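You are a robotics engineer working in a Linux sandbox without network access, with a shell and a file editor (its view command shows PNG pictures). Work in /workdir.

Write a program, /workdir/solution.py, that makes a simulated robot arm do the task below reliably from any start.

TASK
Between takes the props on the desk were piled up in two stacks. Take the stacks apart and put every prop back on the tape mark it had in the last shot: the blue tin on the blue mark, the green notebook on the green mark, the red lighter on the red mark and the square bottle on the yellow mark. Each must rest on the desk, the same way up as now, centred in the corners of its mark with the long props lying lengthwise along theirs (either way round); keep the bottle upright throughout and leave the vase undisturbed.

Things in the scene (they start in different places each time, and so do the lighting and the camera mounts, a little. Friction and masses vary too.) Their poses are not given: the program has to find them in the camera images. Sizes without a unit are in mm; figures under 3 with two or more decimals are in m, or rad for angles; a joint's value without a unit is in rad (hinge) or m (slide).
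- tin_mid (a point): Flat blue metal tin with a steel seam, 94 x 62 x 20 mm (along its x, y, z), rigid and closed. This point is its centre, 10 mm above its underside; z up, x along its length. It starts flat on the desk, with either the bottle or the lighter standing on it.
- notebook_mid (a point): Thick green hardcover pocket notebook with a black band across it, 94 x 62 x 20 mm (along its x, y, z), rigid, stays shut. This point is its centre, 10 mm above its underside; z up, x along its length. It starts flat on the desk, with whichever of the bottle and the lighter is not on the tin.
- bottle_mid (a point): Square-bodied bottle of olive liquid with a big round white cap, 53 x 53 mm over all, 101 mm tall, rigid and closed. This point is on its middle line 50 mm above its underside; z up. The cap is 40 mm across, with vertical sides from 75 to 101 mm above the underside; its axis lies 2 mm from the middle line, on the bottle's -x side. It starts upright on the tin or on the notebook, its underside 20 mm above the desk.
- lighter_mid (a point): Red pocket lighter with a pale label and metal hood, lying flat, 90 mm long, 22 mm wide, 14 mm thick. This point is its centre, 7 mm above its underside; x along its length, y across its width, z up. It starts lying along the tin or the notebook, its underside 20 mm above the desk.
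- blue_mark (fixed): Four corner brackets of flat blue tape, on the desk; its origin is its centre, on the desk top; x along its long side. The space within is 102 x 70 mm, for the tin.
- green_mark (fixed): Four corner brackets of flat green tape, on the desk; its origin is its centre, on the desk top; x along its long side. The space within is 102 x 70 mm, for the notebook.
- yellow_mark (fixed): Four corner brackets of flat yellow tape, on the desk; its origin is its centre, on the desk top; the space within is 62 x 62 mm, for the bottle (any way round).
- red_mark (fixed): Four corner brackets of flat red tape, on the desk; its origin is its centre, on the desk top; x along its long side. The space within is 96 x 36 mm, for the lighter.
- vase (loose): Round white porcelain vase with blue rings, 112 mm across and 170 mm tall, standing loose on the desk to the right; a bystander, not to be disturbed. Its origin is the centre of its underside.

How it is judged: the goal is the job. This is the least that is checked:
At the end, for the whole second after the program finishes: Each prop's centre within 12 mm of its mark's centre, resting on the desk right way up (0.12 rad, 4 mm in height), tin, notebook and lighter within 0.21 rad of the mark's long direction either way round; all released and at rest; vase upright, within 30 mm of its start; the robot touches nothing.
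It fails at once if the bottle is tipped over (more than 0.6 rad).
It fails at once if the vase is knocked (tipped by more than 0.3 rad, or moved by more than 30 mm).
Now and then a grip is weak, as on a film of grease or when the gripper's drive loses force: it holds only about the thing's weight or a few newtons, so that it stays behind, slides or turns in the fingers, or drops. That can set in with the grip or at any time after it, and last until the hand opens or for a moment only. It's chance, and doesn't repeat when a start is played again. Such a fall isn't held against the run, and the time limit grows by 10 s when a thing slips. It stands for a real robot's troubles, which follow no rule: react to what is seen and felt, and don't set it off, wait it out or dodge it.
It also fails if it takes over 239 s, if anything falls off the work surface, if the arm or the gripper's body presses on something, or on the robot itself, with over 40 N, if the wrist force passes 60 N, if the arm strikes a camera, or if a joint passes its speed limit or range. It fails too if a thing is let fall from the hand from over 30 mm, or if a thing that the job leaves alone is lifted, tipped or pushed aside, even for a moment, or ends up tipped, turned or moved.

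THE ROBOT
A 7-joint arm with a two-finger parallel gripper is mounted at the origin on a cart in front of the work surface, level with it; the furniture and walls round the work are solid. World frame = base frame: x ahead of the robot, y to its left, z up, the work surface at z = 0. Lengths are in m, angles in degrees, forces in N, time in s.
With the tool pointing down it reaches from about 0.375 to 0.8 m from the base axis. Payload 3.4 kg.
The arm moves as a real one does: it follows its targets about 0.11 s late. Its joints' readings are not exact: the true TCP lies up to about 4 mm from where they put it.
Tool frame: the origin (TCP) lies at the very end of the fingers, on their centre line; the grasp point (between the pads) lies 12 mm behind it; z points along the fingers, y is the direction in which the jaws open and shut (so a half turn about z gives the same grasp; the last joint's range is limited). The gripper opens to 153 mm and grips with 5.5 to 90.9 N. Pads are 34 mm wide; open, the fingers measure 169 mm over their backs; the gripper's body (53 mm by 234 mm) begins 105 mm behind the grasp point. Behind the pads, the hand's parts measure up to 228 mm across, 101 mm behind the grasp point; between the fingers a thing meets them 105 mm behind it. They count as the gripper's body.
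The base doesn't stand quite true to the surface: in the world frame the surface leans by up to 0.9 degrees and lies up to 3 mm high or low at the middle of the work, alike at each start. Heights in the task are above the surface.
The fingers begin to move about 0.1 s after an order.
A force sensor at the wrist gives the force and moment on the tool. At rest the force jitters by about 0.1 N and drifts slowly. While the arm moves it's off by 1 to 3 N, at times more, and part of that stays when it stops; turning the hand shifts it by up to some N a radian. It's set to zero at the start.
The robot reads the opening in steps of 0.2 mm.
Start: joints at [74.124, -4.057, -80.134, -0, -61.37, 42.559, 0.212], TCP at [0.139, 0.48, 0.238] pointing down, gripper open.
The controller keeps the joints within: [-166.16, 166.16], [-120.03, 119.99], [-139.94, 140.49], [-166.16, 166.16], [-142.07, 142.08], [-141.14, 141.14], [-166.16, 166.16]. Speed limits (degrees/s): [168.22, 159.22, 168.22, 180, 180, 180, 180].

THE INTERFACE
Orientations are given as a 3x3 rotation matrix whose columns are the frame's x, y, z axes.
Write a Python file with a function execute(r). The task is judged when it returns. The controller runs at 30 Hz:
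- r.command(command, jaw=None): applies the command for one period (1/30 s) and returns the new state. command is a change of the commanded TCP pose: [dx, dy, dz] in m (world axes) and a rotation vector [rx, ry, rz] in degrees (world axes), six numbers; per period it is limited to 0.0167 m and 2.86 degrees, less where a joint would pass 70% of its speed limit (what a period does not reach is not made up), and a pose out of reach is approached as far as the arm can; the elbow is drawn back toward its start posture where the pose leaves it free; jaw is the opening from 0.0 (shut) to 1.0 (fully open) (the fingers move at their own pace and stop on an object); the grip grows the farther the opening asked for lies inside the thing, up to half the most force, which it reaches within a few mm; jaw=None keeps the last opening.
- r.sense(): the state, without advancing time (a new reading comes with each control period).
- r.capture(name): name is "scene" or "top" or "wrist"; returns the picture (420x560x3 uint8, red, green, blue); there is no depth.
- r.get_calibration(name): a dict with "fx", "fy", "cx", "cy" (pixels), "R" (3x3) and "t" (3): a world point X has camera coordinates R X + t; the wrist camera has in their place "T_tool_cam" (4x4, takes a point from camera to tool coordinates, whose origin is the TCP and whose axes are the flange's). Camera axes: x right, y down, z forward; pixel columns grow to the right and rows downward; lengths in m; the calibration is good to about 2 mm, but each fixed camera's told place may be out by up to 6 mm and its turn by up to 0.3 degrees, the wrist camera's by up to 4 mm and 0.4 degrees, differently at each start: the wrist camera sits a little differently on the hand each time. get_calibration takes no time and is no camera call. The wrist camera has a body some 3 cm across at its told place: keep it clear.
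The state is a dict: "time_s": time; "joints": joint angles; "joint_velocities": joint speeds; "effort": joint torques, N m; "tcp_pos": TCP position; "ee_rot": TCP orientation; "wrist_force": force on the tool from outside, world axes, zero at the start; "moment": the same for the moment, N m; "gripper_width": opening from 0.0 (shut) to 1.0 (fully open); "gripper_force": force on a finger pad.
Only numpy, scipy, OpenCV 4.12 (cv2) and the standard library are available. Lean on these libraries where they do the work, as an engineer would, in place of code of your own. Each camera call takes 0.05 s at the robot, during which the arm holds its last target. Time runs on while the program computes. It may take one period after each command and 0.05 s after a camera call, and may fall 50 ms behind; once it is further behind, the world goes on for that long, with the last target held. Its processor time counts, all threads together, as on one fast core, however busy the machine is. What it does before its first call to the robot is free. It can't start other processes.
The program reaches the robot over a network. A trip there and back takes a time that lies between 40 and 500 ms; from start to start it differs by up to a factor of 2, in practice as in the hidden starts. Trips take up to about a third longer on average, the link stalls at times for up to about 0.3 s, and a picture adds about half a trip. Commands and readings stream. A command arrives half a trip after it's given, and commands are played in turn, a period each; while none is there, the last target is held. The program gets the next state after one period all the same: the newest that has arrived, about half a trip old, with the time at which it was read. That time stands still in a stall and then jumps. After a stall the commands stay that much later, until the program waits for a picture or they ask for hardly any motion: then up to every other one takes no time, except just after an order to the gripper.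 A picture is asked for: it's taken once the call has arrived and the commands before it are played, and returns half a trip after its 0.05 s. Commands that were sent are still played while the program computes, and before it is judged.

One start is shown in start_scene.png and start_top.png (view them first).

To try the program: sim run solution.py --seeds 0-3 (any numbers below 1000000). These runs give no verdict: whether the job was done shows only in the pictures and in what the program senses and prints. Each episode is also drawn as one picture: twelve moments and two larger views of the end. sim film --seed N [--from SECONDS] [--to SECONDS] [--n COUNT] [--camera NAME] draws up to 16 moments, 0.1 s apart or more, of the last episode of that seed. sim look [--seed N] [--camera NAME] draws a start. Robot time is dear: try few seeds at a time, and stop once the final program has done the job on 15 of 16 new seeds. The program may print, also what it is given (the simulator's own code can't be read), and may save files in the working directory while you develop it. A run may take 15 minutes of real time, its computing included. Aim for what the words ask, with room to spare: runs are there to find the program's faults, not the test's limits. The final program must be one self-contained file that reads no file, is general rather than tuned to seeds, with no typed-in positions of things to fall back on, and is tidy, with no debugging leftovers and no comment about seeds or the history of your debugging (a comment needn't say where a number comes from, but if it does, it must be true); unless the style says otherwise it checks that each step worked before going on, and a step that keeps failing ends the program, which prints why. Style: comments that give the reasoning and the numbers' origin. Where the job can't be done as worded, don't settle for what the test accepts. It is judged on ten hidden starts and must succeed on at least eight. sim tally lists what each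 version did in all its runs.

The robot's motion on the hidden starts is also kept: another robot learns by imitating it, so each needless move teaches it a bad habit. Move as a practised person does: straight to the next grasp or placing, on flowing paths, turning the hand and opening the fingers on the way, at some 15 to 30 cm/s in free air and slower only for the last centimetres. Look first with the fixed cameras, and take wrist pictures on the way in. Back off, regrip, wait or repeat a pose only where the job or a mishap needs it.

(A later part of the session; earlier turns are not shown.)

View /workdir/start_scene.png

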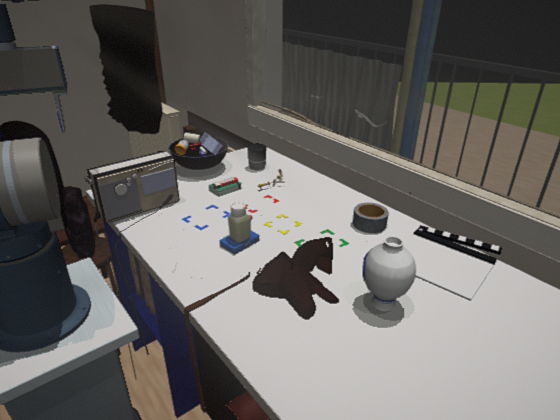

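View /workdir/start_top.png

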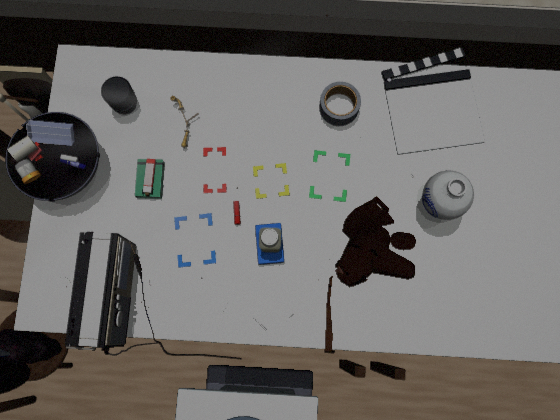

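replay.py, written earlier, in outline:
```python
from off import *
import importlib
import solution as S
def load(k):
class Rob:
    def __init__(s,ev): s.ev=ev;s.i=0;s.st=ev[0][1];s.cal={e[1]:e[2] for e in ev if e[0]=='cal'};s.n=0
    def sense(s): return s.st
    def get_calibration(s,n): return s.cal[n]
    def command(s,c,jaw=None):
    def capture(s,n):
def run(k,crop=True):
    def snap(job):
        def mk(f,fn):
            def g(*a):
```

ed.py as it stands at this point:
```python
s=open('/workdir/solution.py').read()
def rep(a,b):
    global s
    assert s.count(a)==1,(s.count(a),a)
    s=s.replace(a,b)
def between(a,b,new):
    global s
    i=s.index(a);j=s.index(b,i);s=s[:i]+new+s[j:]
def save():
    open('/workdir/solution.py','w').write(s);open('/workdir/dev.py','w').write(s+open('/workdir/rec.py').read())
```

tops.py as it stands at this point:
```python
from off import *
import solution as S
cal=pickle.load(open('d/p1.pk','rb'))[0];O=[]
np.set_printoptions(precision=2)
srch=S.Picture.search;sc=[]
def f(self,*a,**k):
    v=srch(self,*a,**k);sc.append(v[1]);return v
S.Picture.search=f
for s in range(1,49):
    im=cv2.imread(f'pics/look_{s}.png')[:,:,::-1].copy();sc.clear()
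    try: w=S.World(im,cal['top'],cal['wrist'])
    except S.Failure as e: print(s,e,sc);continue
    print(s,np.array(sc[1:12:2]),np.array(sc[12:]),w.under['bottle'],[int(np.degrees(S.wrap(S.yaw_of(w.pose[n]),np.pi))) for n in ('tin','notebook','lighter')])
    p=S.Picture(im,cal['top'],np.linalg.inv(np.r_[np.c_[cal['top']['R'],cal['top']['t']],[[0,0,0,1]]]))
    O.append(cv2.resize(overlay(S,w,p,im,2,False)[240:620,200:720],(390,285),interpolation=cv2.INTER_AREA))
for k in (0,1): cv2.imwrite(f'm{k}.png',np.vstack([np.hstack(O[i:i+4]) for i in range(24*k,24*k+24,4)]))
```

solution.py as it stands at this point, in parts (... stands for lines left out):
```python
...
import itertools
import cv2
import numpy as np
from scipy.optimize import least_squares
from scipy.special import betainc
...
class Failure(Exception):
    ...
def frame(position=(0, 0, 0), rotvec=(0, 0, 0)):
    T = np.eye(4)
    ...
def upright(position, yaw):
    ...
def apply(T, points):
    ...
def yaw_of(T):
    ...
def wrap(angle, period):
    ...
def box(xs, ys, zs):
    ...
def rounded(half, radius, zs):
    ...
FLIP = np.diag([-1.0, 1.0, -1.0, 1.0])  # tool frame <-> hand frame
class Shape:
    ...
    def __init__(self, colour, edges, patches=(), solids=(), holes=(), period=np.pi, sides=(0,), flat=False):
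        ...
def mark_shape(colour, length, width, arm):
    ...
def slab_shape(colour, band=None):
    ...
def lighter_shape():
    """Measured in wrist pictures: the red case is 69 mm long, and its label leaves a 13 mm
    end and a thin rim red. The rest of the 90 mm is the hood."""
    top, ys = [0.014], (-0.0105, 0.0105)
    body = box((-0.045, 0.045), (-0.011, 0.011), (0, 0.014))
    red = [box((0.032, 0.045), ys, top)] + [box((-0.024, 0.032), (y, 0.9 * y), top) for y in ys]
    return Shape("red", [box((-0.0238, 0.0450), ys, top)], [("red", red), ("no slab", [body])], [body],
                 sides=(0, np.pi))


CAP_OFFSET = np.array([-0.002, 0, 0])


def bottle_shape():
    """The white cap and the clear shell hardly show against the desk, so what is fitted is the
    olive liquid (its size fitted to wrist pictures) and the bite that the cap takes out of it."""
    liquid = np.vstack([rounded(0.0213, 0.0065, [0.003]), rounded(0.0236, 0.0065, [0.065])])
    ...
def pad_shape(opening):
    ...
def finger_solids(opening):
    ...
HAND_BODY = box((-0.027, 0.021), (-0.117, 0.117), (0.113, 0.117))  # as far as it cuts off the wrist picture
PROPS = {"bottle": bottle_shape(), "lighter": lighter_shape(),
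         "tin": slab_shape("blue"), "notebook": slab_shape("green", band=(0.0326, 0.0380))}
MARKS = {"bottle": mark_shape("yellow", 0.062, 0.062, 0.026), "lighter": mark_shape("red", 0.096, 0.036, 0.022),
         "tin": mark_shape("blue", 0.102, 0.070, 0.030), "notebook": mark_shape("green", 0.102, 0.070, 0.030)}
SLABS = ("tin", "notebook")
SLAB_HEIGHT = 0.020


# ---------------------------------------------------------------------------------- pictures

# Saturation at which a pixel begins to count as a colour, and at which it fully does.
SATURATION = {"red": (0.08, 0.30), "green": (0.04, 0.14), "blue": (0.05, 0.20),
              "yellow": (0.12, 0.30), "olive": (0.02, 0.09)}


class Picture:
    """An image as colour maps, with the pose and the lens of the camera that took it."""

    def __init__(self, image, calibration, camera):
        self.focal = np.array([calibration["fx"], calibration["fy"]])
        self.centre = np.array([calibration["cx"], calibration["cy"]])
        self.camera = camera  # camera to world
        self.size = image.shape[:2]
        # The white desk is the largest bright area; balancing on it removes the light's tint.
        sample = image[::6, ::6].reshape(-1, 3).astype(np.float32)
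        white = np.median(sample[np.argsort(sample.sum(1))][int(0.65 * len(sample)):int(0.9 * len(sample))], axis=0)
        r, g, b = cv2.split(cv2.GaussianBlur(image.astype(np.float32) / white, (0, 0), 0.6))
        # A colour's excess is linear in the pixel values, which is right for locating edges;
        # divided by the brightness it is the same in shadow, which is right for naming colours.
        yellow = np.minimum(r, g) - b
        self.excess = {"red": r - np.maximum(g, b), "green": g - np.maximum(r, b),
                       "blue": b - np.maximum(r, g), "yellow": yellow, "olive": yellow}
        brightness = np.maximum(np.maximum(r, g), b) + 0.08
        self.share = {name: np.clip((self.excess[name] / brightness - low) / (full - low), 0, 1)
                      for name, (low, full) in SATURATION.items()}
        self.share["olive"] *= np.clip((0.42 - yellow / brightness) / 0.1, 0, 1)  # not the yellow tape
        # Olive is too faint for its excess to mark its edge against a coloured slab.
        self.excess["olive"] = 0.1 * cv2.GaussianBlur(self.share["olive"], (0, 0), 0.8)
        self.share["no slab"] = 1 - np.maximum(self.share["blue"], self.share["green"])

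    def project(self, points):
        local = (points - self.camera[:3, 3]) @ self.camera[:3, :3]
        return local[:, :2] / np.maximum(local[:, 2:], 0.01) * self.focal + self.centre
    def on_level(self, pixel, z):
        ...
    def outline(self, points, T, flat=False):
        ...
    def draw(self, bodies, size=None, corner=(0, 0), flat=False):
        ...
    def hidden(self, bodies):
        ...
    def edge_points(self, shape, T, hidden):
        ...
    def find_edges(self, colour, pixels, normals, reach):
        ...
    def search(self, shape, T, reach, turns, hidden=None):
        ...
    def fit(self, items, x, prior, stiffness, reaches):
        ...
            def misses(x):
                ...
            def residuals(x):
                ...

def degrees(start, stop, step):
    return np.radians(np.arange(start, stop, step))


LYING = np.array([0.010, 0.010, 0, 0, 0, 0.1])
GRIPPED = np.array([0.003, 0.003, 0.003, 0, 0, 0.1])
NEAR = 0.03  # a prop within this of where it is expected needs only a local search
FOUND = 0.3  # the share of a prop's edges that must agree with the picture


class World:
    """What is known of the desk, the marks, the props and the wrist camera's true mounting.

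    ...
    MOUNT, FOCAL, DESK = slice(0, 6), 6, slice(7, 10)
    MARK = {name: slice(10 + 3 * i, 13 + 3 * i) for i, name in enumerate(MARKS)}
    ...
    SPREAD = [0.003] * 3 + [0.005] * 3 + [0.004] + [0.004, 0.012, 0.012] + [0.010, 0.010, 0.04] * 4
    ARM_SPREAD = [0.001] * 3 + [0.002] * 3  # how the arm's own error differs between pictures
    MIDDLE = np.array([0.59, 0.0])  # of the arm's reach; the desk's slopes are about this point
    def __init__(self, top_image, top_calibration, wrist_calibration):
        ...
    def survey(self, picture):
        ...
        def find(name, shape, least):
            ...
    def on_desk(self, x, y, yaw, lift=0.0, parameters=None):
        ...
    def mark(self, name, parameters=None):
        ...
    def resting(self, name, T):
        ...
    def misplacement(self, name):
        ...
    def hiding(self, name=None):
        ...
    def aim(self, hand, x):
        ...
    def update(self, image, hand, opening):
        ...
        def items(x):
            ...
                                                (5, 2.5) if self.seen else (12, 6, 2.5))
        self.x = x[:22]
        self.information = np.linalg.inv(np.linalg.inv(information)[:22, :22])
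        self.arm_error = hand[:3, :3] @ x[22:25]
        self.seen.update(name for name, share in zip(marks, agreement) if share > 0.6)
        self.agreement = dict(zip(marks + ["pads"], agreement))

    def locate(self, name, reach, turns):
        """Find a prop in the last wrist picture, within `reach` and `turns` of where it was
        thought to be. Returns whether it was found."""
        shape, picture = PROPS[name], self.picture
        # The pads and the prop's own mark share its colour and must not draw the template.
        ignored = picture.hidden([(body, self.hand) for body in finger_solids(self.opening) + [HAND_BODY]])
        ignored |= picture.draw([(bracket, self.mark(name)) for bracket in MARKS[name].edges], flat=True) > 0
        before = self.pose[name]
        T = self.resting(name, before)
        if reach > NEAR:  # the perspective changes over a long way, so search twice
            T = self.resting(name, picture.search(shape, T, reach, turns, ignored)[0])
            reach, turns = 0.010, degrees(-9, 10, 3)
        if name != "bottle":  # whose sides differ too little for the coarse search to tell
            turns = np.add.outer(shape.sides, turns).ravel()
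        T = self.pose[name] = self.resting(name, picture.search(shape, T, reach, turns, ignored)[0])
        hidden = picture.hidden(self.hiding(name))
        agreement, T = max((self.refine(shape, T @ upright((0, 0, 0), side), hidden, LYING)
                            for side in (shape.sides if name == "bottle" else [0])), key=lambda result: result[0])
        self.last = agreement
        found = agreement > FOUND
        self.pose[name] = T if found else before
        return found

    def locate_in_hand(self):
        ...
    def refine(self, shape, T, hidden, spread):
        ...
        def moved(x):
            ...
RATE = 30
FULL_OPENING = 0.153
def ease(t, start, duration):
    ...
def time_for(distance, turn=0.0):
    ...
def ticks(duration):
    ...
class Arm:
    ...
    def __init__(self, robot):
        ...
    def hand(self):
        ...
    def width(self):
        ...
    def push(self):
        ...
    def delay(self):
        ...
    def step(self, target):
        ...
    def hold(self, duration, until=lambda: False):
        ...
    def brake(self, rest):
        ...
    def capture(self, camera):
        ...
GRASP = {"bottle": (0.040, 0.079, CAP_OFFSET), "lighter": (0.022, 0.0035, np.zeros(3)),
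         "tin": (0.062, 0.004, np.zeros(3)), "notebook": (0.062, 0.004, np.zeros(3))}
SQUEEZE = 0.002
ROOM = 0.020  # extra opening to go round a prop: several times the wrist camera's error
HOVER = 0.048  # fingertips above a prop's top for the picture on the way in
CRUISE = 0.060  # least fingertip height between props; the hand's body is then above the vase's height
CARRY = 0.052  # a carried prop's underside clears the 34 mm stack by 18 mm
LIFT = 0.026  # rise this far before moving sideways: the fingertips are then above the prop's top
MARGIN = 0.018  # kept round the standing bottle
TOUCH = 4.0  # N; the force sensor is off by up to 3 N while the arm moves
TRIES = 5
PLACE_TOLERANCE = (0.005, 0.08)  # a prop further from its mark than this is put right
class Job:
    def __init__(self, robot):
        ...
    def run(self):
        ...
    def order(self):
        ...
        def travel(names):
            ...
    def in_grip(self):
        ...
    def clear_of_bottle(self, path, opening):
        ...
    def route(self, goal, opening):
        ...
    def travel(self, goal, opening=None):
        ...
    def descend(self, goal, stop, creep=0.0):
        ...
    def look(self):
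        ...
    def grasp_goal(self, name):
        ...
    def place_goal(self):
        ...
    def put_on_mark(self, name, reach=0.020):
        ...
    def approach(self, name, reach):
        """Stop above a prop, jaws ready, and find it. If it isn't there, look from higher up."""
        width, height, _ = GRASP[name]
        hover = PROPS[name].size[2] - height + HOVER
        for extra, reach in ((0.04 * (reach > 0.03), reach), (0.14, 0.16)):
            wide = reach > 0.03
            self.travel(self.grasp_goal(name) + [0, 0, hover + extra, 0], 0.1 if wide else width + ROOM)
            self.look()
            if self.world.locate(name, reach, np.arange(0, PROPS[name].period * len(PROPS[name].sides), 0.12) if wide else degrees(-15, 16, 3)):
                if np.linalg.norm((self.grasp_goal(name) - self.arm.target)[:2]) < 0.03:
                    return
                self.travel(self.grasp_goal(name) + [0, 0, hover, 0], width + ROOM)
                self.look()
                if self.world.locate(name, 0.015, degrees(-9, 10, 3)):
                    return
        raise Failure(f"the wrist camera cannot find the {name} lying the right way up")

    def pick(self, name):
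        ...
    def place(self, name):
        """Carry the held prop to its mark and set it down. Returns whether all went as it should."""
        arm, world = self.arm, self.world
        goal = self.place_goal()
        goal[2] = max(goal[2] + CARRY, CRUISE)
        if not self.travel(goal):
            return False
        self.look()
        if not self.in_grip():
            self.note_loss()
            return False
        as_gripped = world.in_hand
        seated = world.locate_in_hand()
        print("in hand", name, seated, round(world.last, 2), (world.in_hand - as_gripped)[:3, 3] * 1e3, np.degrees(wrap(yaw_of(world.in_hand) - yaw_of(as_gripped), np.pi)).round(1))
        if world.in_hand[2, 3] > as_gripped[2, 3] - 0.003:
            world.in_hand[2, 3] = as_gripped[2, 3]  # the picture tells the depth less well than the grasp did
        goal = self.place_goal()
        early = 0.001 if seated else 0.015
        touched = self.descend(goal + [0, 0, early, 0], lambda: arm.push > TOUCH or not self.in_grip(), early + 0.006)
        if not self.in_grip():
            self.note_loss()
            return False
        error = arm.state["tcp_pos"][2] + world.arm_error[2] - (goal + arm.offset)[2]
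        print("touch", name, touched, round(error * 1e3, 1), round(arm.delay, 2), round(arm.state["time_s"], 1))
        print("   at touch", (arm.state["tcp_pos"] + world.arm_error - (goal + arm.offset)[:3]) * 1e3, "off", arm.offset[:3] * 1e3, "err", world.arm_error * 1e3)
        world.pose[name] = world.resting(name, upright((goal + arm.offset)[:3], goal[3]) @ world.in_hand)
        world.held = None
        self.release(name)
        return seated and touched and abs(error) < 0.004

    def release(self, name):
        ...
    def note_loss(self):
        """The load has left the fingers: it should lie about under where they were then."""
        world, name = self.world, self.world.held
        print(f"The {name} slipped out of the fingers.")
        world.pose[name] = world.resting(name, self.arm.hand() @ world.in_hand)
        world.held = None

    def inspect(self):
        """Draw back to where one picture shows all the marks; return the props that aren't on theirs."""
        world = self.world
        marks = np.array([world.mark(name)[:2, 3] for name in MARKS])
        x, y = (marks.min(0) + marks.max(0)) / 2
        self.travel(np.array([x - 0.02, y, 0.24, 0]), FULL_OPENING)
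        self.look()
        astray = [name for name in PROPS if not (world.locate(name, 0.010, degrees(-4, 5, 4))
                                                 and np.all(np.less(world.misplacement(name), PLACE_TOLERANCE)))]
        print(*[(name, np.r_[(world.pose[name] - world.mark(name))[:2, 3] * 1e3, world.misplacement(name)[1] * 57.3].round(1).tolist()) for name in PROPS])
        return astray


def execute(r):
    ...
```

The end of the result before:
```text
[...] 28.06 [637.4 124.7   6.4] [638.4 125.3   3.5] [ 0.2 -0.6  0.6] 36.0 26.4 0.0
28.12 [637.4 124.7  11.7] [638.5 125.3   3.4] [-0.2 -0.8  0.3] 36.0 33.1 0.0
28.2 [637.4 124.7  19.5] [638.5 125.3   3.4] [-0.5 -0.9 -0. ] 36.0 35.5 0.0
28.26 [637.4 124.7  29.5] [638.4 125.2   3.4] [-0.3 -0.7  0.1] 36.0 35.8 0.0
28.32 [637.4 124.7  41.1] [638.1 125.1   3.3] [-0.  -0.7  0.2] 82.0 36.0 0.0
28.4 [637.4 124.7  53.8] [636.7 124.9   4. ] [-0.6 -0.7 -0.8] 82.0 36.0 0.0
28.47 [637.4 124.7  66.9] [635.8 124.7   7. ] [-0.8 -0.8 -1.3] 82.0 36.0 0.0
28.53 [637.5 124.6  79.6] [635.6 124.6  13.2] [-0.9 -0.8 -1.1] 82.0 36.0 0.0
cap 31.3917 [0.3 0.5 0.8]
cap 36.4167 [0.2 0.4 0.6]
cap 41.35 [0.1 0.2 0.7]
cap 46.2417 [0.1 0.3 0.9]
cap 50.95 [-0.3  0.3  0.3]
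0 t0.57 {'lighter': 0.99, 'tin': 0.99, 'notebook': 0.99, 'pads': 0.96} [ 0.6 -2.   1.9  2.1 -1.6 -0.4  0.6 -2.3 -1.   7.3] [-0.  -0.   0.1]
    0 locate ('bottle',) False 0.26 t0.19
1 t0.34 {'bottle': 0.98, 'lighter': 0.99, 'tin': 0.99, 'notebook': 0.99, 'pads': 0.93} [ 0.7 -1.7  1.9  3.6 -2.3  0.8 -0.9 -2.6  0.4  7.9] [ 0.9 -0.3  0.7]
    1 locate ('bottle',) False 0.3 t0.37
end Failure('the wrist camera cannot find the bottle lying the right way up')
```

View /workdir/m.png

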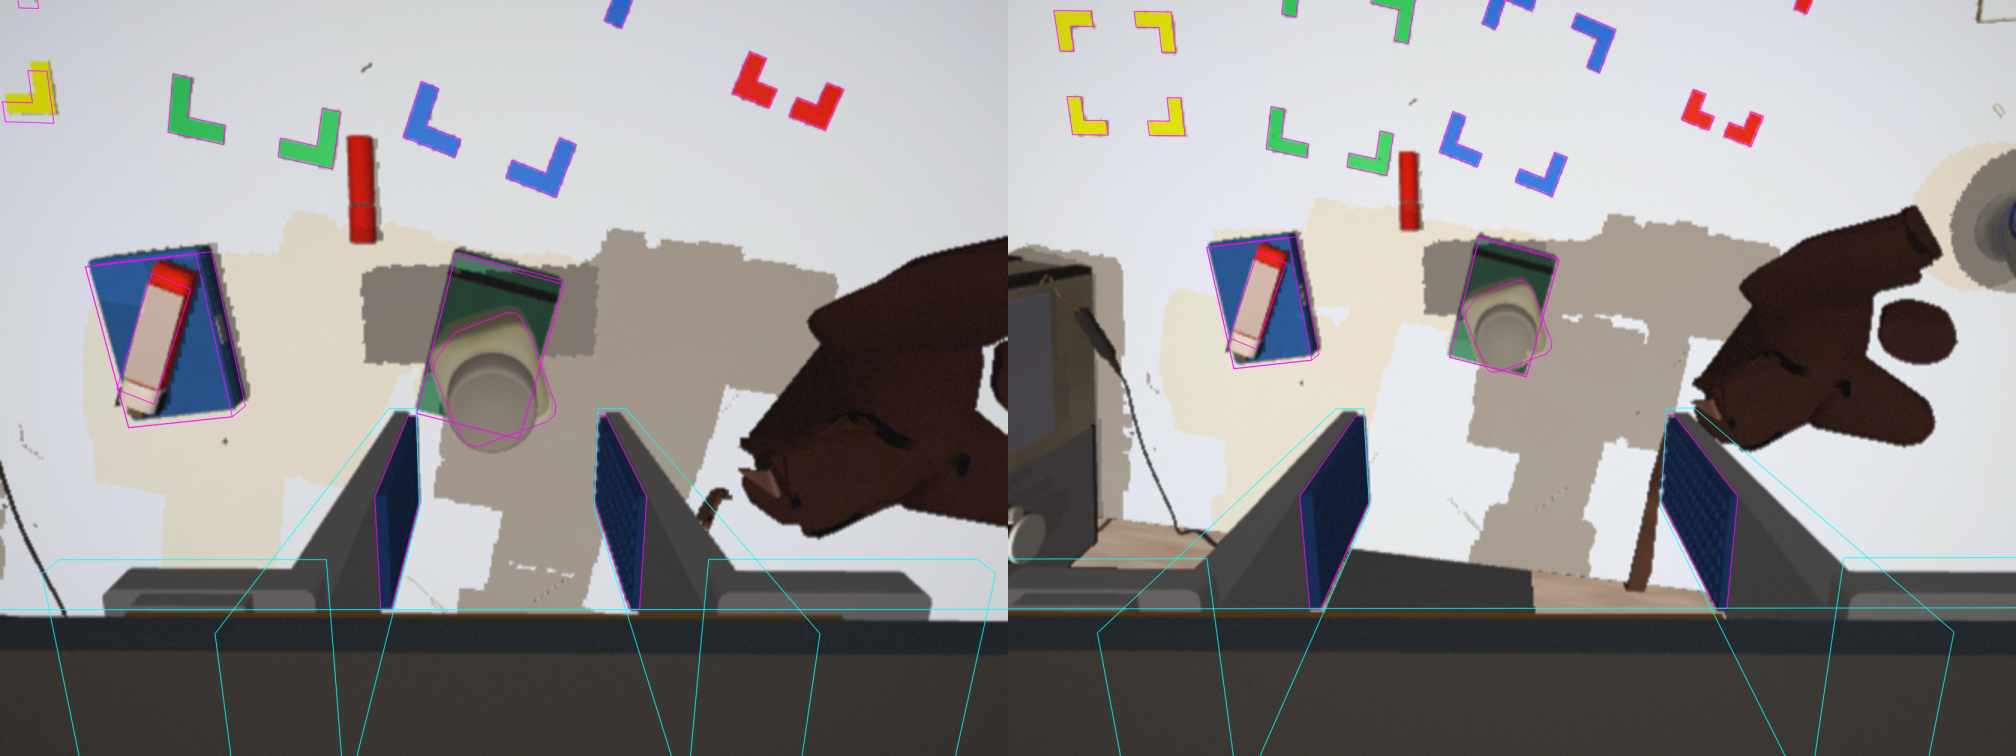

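```bash
cd /workdir; cat > chro.py <<'E'
from replay import *
O=[]
ims=[[e[2] for e in load(k) if e[0]=='cap'][i] for k,i in (('38607',1),('s7',1),('s7',2))]+[pickle.load(open('d/p1.pk','rb'))[1][3][1]]
for im in ims:
    sm=im[::6,::6].reshape(-1,3).astype('f4');wh=np.median(sm[np.argsort(sm.sum(1))][int(.65*len(sm)):int(.9*len(sm))],0)
    l=np.log(cv2.GaussianBlur(im.astype('f4'),(0,0),.8)/wh+.02);a=l[...,0]-l[...,2];m=l[...,1]-.5*(l[...,0]+l[...,2])
    cr=lambda x:cv2.resize(x[130:290,195:355].clip(0,255).astype('u1'),(400,400),interpolation=cv2.INTER_NEAREST)
    sc=np.full((400,400,3),255,'u1')
    for y in range(130,290):
        for x in range(195,355):
            u,v=int(200+a[y,x]*500),int(300-m[y,x]*1200)
            if 0<=u<400 and 0<=v<400: sc[v,u]=im[y,x]
    sc[300,::4]=0;sc[::4,200]=0
    O.append(np.vstack([cr(im),cv2.cvtColor(cr(128+m*900),cv2.COLOR_GRAY2RGB),sc]))
cv2.imwrite('m.png',np.hstack(O)[:,:,::-1])
r=Rob(load('s7'));j=S.Job(r);j.run();w=j.world
np.set_printoptions(precision=4)
print(w.picture.camera[:3,3],w.mark('lighter'),w.pose['lighter'])
E
python3 chro.py | tail -9
```

View /workdir/m.png

```text
('bottle', [0.7, 2.1, 4.0]) ('lighter', [-1.7, 2.6, 0.2]) ('tin', [1.2, 1.2, 0.1]) ('notebook', [-0.2, 0.7, 0.1])
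All four props are on their marks.
[0.6344 0.1342 0.4451] [[-0.9157 -0.4017 -0.0103  0.6384]
 [ 0.4018 -0.9156 -0.0135  0.1254]
 [-0.004  -0.0165  0.9999 -0.001 ]
 [ 0.      0.      0.      1.    ]] [[ 0.9168  0.3993 -0.0103  0.6366]
 [-0.3994  0.9167 -0.0135  0.1279]
 [ 0.0041  0.0165  0.9999 -0.001 ]
 [ 0.      0.      0.      1.    ]]
```

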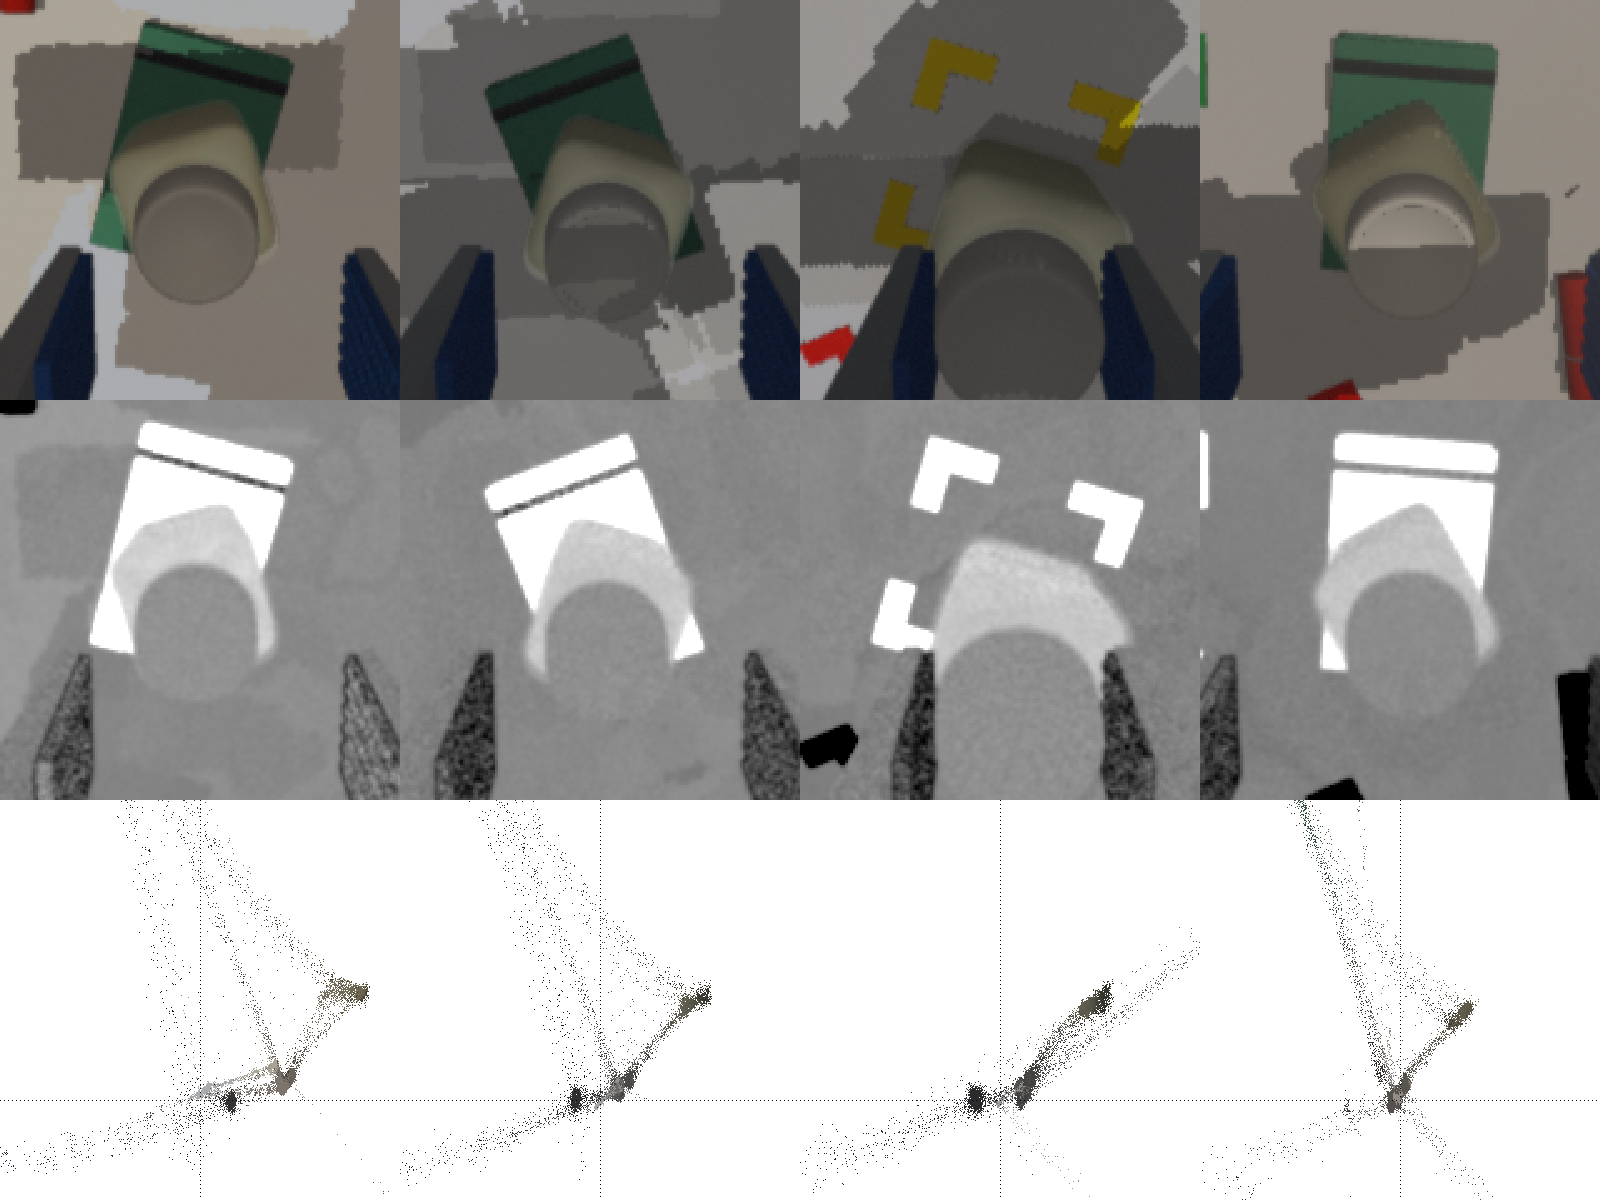

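```bash
cd /workdir; python3 - <<'E'
from ed import *
rep('''(0.05, 0.20),
              "yellow": (0.12, 0.30), "olive": (0.02, 0.09)}''','''(0.05, 0.20), "yellow": (0.12, 0.30)}


def ramp(value, none, full):
    return np.clip((value - none) / (full - none), 0, 1)''')
between("        yellow = np.minimum(r, g) - b",'''        self.share["no slab"]''','''        self.excess = {"red": r - np.maximum(g, b), "green": g - np.maximum(r, b),
                       "blue": b - np.maximum(r, g), "yellow": np.minimum(r, g) - b}
        brightness = np.maximum(np.maximum(r, g), b) + 0.08
        self.share = {name: ramp(self.excess[name] / brightness, *SATURATION[name]) for name in SATURATION}
        # Olive is so faint that white in a warmer lamp's light looks yellower. But lamps hardly differ
        # in `tint` (green against magenta), which in pictures is 0.06 for the liquid and over 0.2 for
        # the notebook and the yellow tape. Their rims pass through olive and are removed as too thin.
        r, g, b = (np.log(channel + 0.02) for channel in (r, g, b))
        tint = g - 0.6 * r - 0.4 * b
        olive = ramp(tint, 0.012, 0.045) * ramp(tint, 0.19, 0.11)
        self.share["olive"] = cv2.morphologyEx(olive, cv2.MORPH_OPEN, np.ones((3, 3), np.uint8))
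        self.excess["olive"] = 0.1 * cv2.GaussianBlur(self.share["olive"], (0, 0), 0.8)
''')
save()
E
python3 replay.py 38607; python3 replay.py s7 | grep -E "bottle"; python3 tops.py | cut -c1-90 | awk '{print $1,$8,$9,$10,$11,$12,$13,$14}' | column -c 200; python3 - <<'E'
import sys;sys.path.insert(0,'/workdir')
from replay import *
ims=[[e[2] for e in load(k) if e[0]=='cap'][i] for k,i in (('38607',1),('s7',1),('s7',2))]+[pickle.load(open('d/p1.pk','rb'))[1][3][1]]
c=dict(fx=1,fy=1,cx=1,cy=1)
A=np.hstack([cv2.resize(S.Picture(im,c,None).share['olive'][130:290,195:355]*255,(400,400)) for im in ims])
B=np.hstack([cv2.resize(S.Picture(cv2.imread(f'pics/look_{i}.png')[:,:,::-1],c,None).share['olive'][120:320,110:350]*255,(400,400)) for i in (2,6,7,19)])
cv2.imwrite('m.png',np.vstack([A,B]).astype('u1'))
E
```

View /workdir/m.png

```text
0 t0.46 {'lighter': 0.99, 'tin': 0.99, 'notebook': 0.99, 'pads': 0.96} [ 0.6 -2.   1.9  2.1 -1.6 -0.4  0.6 -2.3 -1.   7.3] [-0.  -0.   0.1]
    0 locate ('bottle',) True 0.54 t0.27
No firm grip on the bottle.
1 t0.40 {'bottle': 0.98, 'lighter': 0.99, 'tin': 0.99, 'notebook': 0.99, 'pads': 0.93} [ 0.7 -1.7  1.9  3.6 -2.3  0.8 -0.9 -2.6  0.4  7.9] [ 0.9 -0.3  0.7]
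    1 locate ('bottle',) True 0.58 t0.44
No firm grip on the bottle.
end EOFError()
    0 locate ('bottle',) True 0.52 t0.29
1 t0.10 {'bottle': 0.99, 'lighter': 0.99, 'tin': 1.0} [ 0.4 -1.   2.   4.3 -2.9 -0.1 -0.1 -3.3  7.3 11.2] [-0.9 -0.4 -0.1]
in hand bottle True 0.57 [0.5 0.6 2.6] 2.4
touch bottle True 0.8 0.43 11.3
2 t0.06 {'bottle': 0.99, 'pads': 0.89} [ 0.6 -0.9  2.1  4.7 -3.7  0.2 -0.6 -2.9  9.6 11.6] [-0.9  0.1 -0.4]
3 t0.06 {'bottle': 0.98, 'pads': 0.94} [ 0.9 -1.   2.   4.5 -5.   1.5 -0.5 -2.6 10.7 12.2] [-0.8 -0.3 -0.2]
4 t0.23 {'bottle': 0.99, 'lighter': 0.99, 'tin': 1.0, 'notebook': 0.99} [ 0.7 -0.8  1.8  5.4 -4.5  0.6  0.4 -2.9  9.6 13.8] [0.9 0.4 0.4]
5 t0.16 {'bottle': 0.99, 'pads': 0.96} [ 0.8 -0.7  1.8  6.1 -4.9  1.2  0.5 -2.8 10.6 13.8] [-0.9 -0.1 -0.4]
9 t0.20 {'bottle': 0.98, 'lighter': 0.99, 'tin': 0.99, 'notebook': 0.99, 'pads': 0.86} [ 0.7 -0.7  1.7  6.1 -4.2  1.4  1.3 -3.2 10.3 13.5] [ 0.5 -0.4 -0.1]
    9 locate ('bottle',) True 0.62 t0.11
('bottle', [0.7, 2.0, 3.5]) ('lighter', [-1.7, 2.6, 0.2]) ('tin', [1.2, 1.2, 0.0]) ('notebook', [-0.2, 0.7, 0.1])
bash: column: command not found
```

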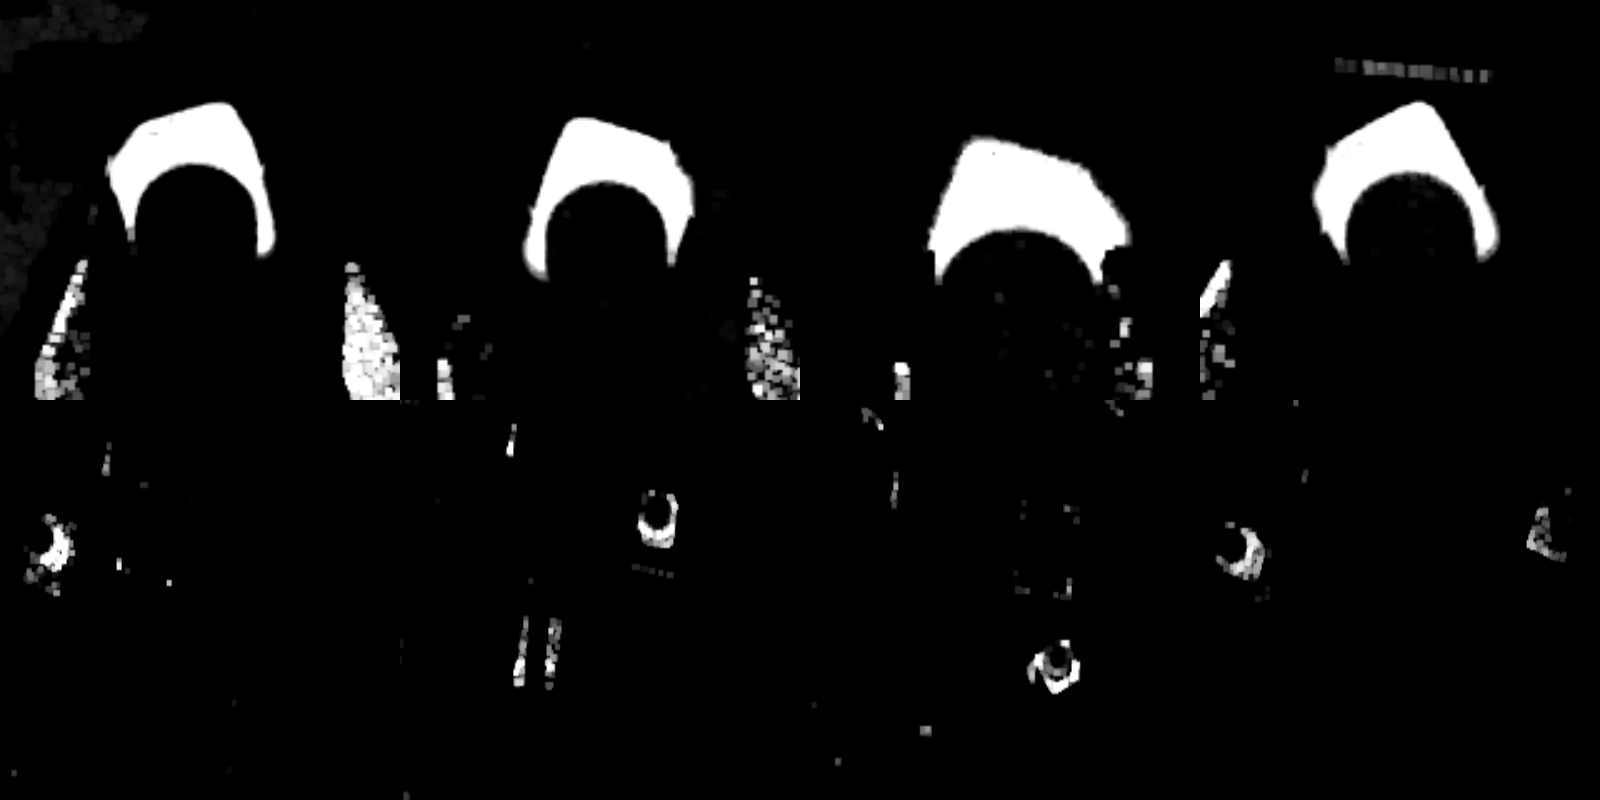

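```bash
cd /workdir; python3 - <<'E'
from ed import *
rep("olive = ramp(tint, 0.012, 0.045) * ramp(tint, 0.19, 0.11)","olive = ramp(tint, 0.015, 0.05) * ramp(tint, 0.19, 0.11) * ramp(r - b, -0.25, -0.12)  # and not blue")
rep('''            if self.world.locate(name, reach, np.arange(0, PROPS[name].period * len(PROPS[name].sides), 0.12) if wide else degrees(-15, 16, 3)):''','''            if self.world.locate(name, reach, ANY_TURN if wide or name == "bottle" else np.radians(15)):''')
rep("self.world.locate(name, 0.015, degrees(-9, 10, 3))","self.world.locate(name, 0.015, np.radians(9))")
rep("world.locate(name, 0.010, degrees(-4, 5, 4))","world.locate(name, 0.010, np.radians(6))")
between("    def locate(self","        # The pads and the prop's",'''    def locate(self, name, reach, turn):
        """Find a prop in the last wrist picture, within `reach` and `turn` of where it was
        thought to be. Returns whether it was found."""
        shape, picture = PROPS[name], self.picture
''')
between("        if reach > NEAR:  # the","        hidden = picture.hidden(self.hiding(name))\n        agreement",'''        # The bottle's four sides differ too little for the template; only the edges tell them apart.
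        template_sides, edge_sides = ([0], shape.sides) if name == "bottle" else (shape.sides, [0])
        turn = min(turn, shape.period / 2)
        turns = np.add.outer(template_sides, np.linspace(-turn, turn, 2 * round(turn / 0.09) + 1)).ravel()
        T = self.resting(name, picture.search(shape, T, reach, turns, ignored)[0])
        # Once more, finely, now that the perspective and the height are right.
        T = self.pose[name] = self.resting(name, picture.search(shape, T, 0.008, degrees(-4, 5, 2), ignored)[0])
''')
rep('''for side in (shape.sides if name == "bottle" else [0])), key''','''for side in edge_sides), key''')
rep("NEAR = 0.03 ","ANY_TURN = np.pi\nNEAR = 0.03 ")
save()
d=open('dev.py').read()
d=d.replace('''        world.held = None
        self.release(name)
        return seated''','''        arm.hold(0.2);arm.capture("wrist");self.release(name);arm.hold(0.4);arm.capture("wrist")
        world.held = None
        return seated''')
open('dev2.py','w').write(d)
E
python3 tops.py | awk '{print $1,$8,$9,$10,$11,$12,$13}' | paste - - - ; sim run dev2.py --seeds 8
```

```text
1 [0. 0.71 0.92 0.26] notebook [26,	2 [0.64 0. 0.23 1.06] tin [-19,	3 [0.54 0. 0.26 0.98] tin [4,
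4 [0.64 0. 0.28 1.06] tin [-21,	5 [0.57 0.02 0.28 1.07] tin [-11,	6 [0. 0.6 0.89 0.27] notebook [-9,
7 ] [0.05 0.59 0.97 0.24] notebook	8 [0. 0.65 0.94 0.26] notebook [-13,	9 [0. 0.65 0.99 0.31] notebook [-17,
10 [0. 0.66 0.8 0.26] notebook [-11,	11 ] [0. 0.68 1.01 0.23] notebook	12 [0. 0.73 0.96 0.32] notebook [10,
13 [0.73 0.01 0.32 1.08] tin [18,	14 [0.74 0. 0.29 0.99] tin [-9,	15 [0.36 0.04 0.26 1.12] tin [-27,
16 [0. 0.53 0.92 0.24] notebook [-11,	17 [0.61 0. 0.33 1. ] tin	18 [0. 0.46 0.95 0.19] notebook [-7,
19 [0. 0.43 0.76 0.2 ] notebook	20 [0. 0.75 0.97 0.26] notebook [0,	21 [0. 0.29 0.95 0.23] notebook [-25,
22 [0. 0.5 0.85 0.24] notebook [-2,	23 [0.7 0. 0.3 1.03] tin [-15,	24 [0. 0.55 0.95 0.28] notebook [6,
25 ] [0.47 0.06 0.24 0.96] tin	26 [0.69 0. 0.27 1.06] tin [-19,	27 [0. 0.59 0.88 0.24] notebook [6,
28 [0. 0.64 1. 0.31] notebook [-7,	29 [0. 0.6 0.95 0.23] notebook [2,	30 [0. 0.79 0.86 0.29] notebook [-13,
31 [0. 0.56 0.79 0.27] notebook [-7,	32 [0.5 0. 0.33 1.02] tin [-3,	33 [0.45 0.03 0.36 1.01] tin [-7,
34 [0.73 0.03 0.27 0.89] tin [-19,	35 [0. 0.33 0.99 0.19] notebook [8,	36 [0.16 0.04 0.24 0.74] tin [24,
37 [0.79 0.01 0.29 1.07] tin [-17,	38 [0. 0.58 0.92 0.23] notebook [-29,	39 [0.5 0. 0.31 1.01] tin [0,
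40 [0. 0.74 0.95 0.24] notebook [12,	41 [0. 0.76 0.86 0.25] notebook [22,	42 [0. 0.44 1.01 0.26] notebook [18,
43 [0. 0.56 0.85 0.26] notebook [4,	44 [0.39 0. 0.25 1. ] tin	45 [0.38 0. 0.25 1.02] tin [10,
46 [0. 0.78 1.04 0.25] notebook [16,	47 [0. 0.64 0.65 0.24] notebook [-27,	48 [0. 0.75 1. 0.28] notebook [6,
seed 8: ran (58.98 s, 1.31 s of it while the program computed)
  peaks (forces smoothed over 0.04 s; joint_speed as a share of its limit): {'wrist_N': 16.77, 'joint_speed': 0.31}
  printed:
    in hand bottle True 0.56 [-0.83 -0.26 -0.88] 0.9
    touch bottle True 1.3 0.53 13.0
       at touch [0.47 0.19 1.29] off [1.22 0.16 1.  ] err [ 1.09 -0.18  0.31]
    in hand lighter True 0.93 [1.   0.11 1.  ] 0.2
    touch lighter True 0.8 0.53 25.9
       at touch [ 0.38 -0.16  0.79] off [-1.1   0.25  0.14] err [-1.33 -0.17 -0.59]
    in hand notebook True 0.87 [0.6  0.06 1.94] 0.1
    touch notebook True -0.0 0.53 38.1
       at touch [ 0.41  0.13 -0.04] off [0.49 0.26 0.96] err [ 0.47 -0.06  0.23]
    in hand tin True 0.79 [-0.77  0.1   0.26] 0.1
    touch tin True 0.6 0.53 50.1
       at touch [ 0.59 -0.11  0.63] off [-0.5   0.62  0.32] err [-0.49  0.14 -0.39]
    ('bottle', [-0.2, 2.2, 0.1]) ('lighter', [-0.7, 5.6, 1.5]) ('tin', [1.4, 0.5, 0.2]) ('notebook', [0.2, 0.5, 0.0])
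    log 38607
seed 8 drawn, picture: /workdir/pics/film_8_8.png
1 run
```

```bash
cd /workdir; python3 - <<'E'
from replay import *
ev=load('38607');I=[e[2] for e in ev if e[0]=='cap'];print(len(I))
cr=lambda a:cv2.resize((a[100:345,215:345]*1.3).clip(0,255).astype('u1'),None,fx=3,fy=3,interpolation=cv2.INTER_CUBIC)
cv2.imwrite('m.png',np.vstack([np.hstack([cr(I[i]) for i in (6,7,8,18)]),np.hstack([cr(I[i]) for i in (2,3,4,16)])])[:,:,::-1])
E
```

View /workdir/m.png

```text
19
```

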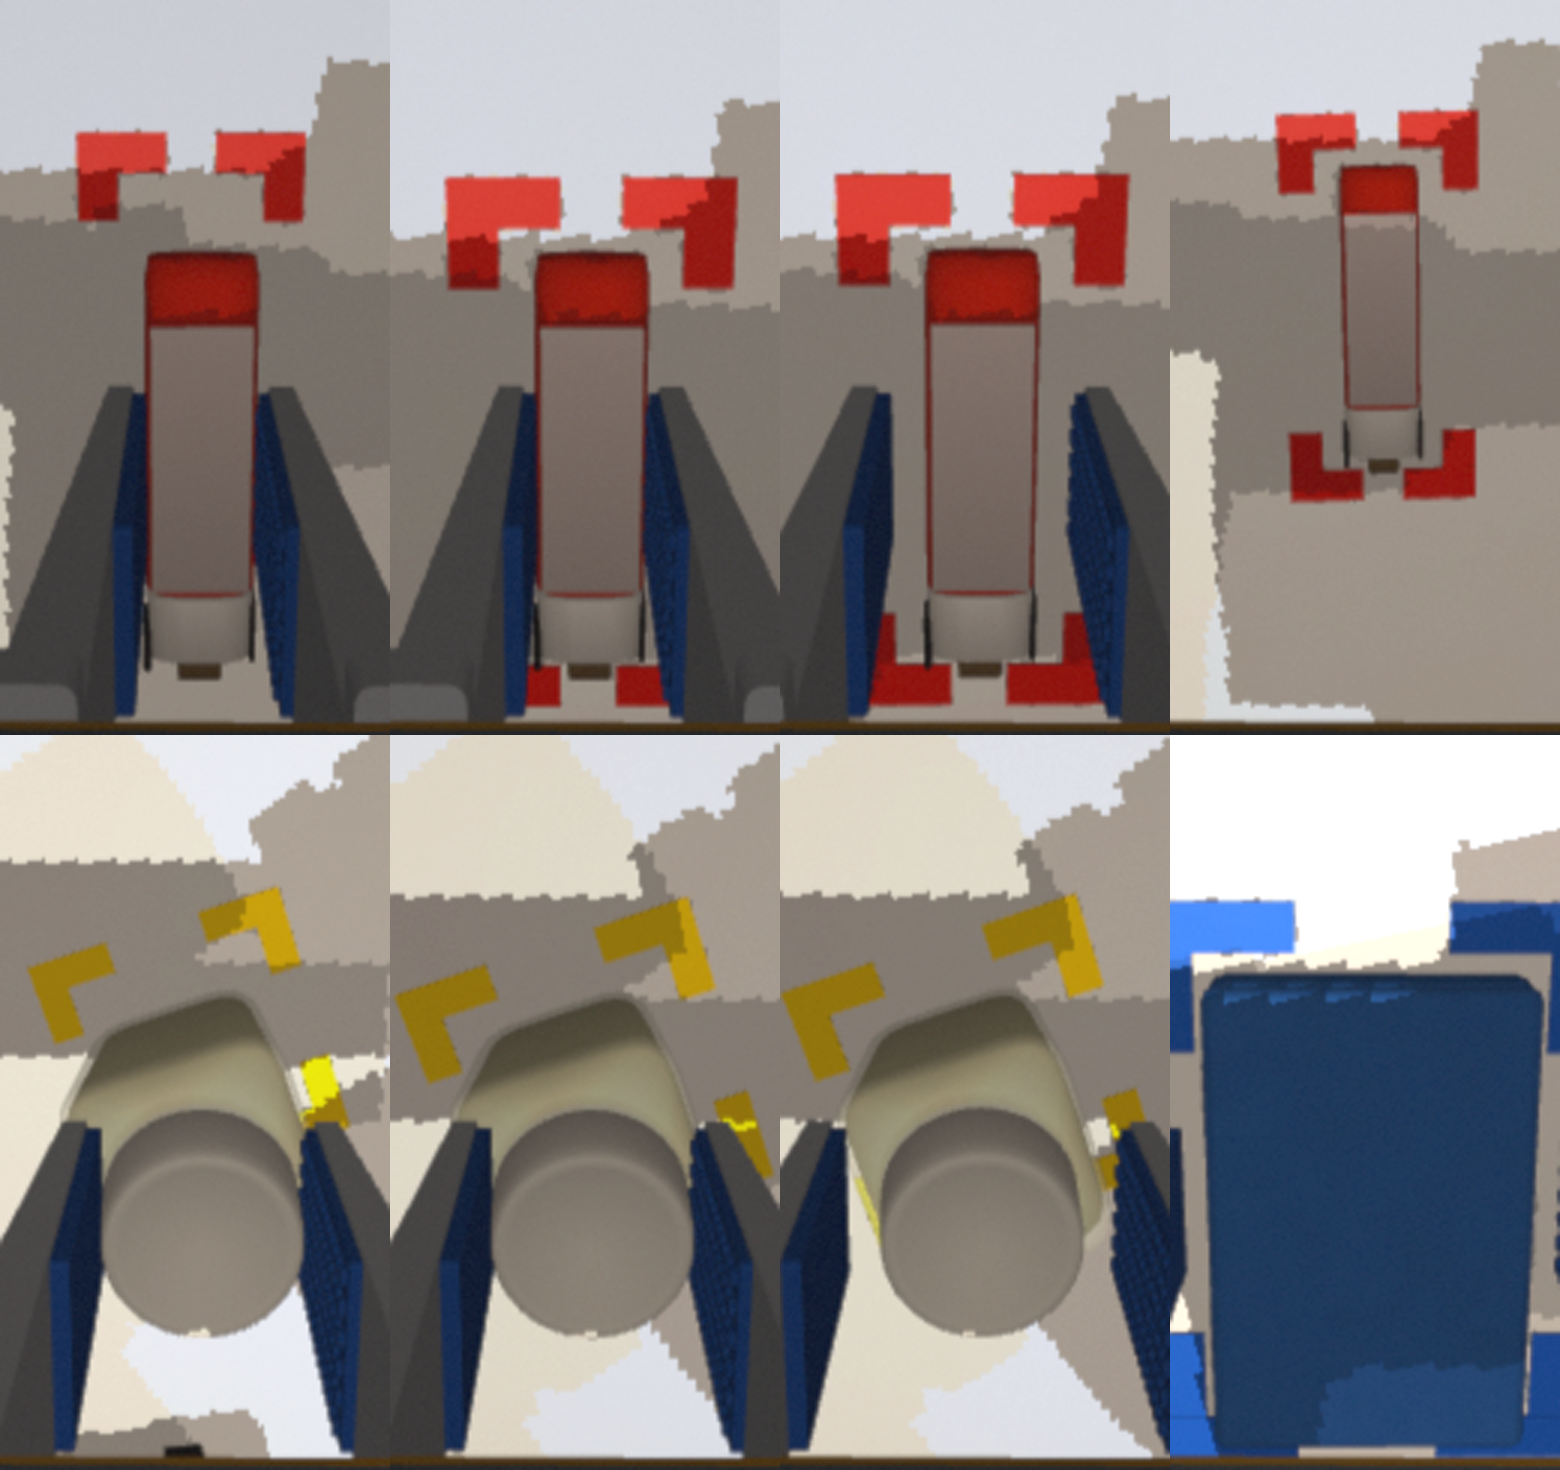

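```bash
cd /workdir; python3 - <<'E'
from ed import *
between('''    """Measured in wrist pictures: the red case''',"CAP_OFFSET =",'''    """Measured in wrist pictures: the red case is 69 mm long and rounded, and its label leaves
    a 13 mm end and a thin rim red. The rest of the 90 mm is the hood."""
    top, ys = [0.014], (-0.0105, 0.0105)
    body = box((-0.045, 0.045), (-0.011, 0.011), (0, 0.014))
    case = np.vstack([box((-0.0238, 0.0446), ys, top), box((-0.018, 0.044), ys, [0.003])])
    red = [box((0.032, 0.045), ys, (0.003, 0.014))] + [box((-0.024, 0.032), (y, 0.9 * y), top) for y in ys]
    return Shape("red", [case], [("red", red), ("no slab", [body])], [body], sides=(0, np.pi))


''')
save()
E
cat > fitb.py <<'E'
from replay import *
from scipy.optimize import least_squares
ev=load('38607');cal={e[1]:e[2] for e in ev if e[0]=='cal'};C=[(e[2],ev[i+1][1]) for i,e in enumerate(ev) if e[0]=='cap']
w=S.World(C[0][0],cal['top'],cal['wrist']);V=[];order=['bottle','lighter','notebook','tin']
for i,(im,s) in enumerate(C):
    if i==0: continue
    if i in (4,8,12,16): n=order[i//4-1];w.pose[n]=w.mark(n)
    if i<17 and i%4 in (2,3): continue
    w.update(im,hand(S,s),s['gripper_width']*.153)
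    if i==1: w.locate('bottle',.02,3);V0=[(w.picture,w.picture.hidden(w.hiding('bottle')),im)];T1=w.pose['bottle']
    for n in order[:i//4]:
        vis=w.picture.edge_points(S.PROPS[n],w.mark(n),w.picture.hidden(w.hiding(n)))[2]
        if vis>.5:
            w.pose[n]=w.mark(n);ok=w.locate(n,.01,.1);print(i,n,ok,round(w.last,2),((w.pose[n]-w.mark(n))[:2,3]*1e3).round(1),round(np.degrees(w.misplacement(n)[1]),1))
            if n=='bottle': V.append((w.picture,w.picture.hidden(w.hiding('bottle')),im));T0=w.pose[n]
for V,T0 in((V,T0),(V0,T1)):
  z=np.array([0,0,0,.022,.0065,.003,.065,.0235,-.002,0,.0195,.075])
  def body(z): return np.vstack([S.rounded(z[3],z[4],[z[5]]),S.rounded(z[7],z[4],[z[6]])])
  def cap(z): return S.rounded(z[10],z[10],[z[11],.098])+[z[8],z[9],0]
  def pose(z): return T0@S.upright((z[0],z[1],0),z[2])
  for reach in (5,3,3):
    M=[];K=[]
    for p,h,_ in V:
        for L,b,sg,hh in ((M,body(z),1,h|(p.hidden([(cap(z),pose(z))]))),(K,cap(z),-1,h)):
            pts,n,_=p.edge_points(S.Shape('olive',[b]),pose(z),hh);px=p.project(S.apply(pose(z),pts));off=sg*p.find_edges('olive',px,sg*n,reach);ok=np.isfinite(off)
            L.append((n[ok],(px[ok]*n[ok]).sum(1)+off[ok],px[ok]+n[ok]*off[ok,None]))
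    def res(z):
        return np.r_[np.concatenate([(p.project(S.apply(pose(z),f(z)))@n.T).max(0)-t for f,L in ((body,M),(cap,K)) for (p,_,_),(n,t,_) in zip(V,L)]),(z[5]-.003)/.0001,(z[6]-.065)/.0001,(z[11]-.075)/.0001,(np.hypot(z[8],z[9])-.002)/.00005]
    r=least_squares(res,z,loss='soft_l1',x_scale=.001);z=r.x
  print((z*1e3).round(1),np.std(r.fun),len(r.fun),(pose(z)-w.mark('bottle'))[:2,3]*1e3)
E
python3 fitb.py; python3 replay.py s7 | tail -2
```

```text
4 bottle True 0.49 [1.1 1.2] 0.0
5 bottle True 0.83 [0.7 1.2] 0.4
8 lighter True 0.92 [-0.2  0.2] 0.1
12 notebook True 0.81 [0.3 0.9] 0.1
13 notebook True 0.88 [-1.3  1.3] 0.1
16 lighter False 0.27 [0. 0.] 0.0
16 tin True 0.86 [1.2 0.1] 0.0
17 bottle True 0.5 [-0.1  2.3] 0.3
17 lighter True 0.59 [-1.8  0.3] 1.1
17 notebook True 0.69 [0.2 0.5] 0.0
17 tin True 0.67 [1.4 0.5] 0.2
18 lighter True 0.96 [-0.5  0.5] 0.1
[-0.9  0.3 43.8 21.9  9.4  3.  65.  23.8  0.5  1.9 20.3 74. ] 0.9349419821806965 288 [-0.4521  1.2169]
[-0.  -0.  19.2 21.9  7.9  3.  65.  24.3 -2.   0.  19.1 75. ] 0.48715007784142156 82 [-128.0687 -295.6034]
('bottle', [0.7, 2.0, 3.6]) ('lighter', [-1.5, 2.5, 0.0]) ('tin', [1.2, 1.2, 0.1]) ('notebook', [-0.2, 0.7, 0.1])
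All four props are on their marks.
```

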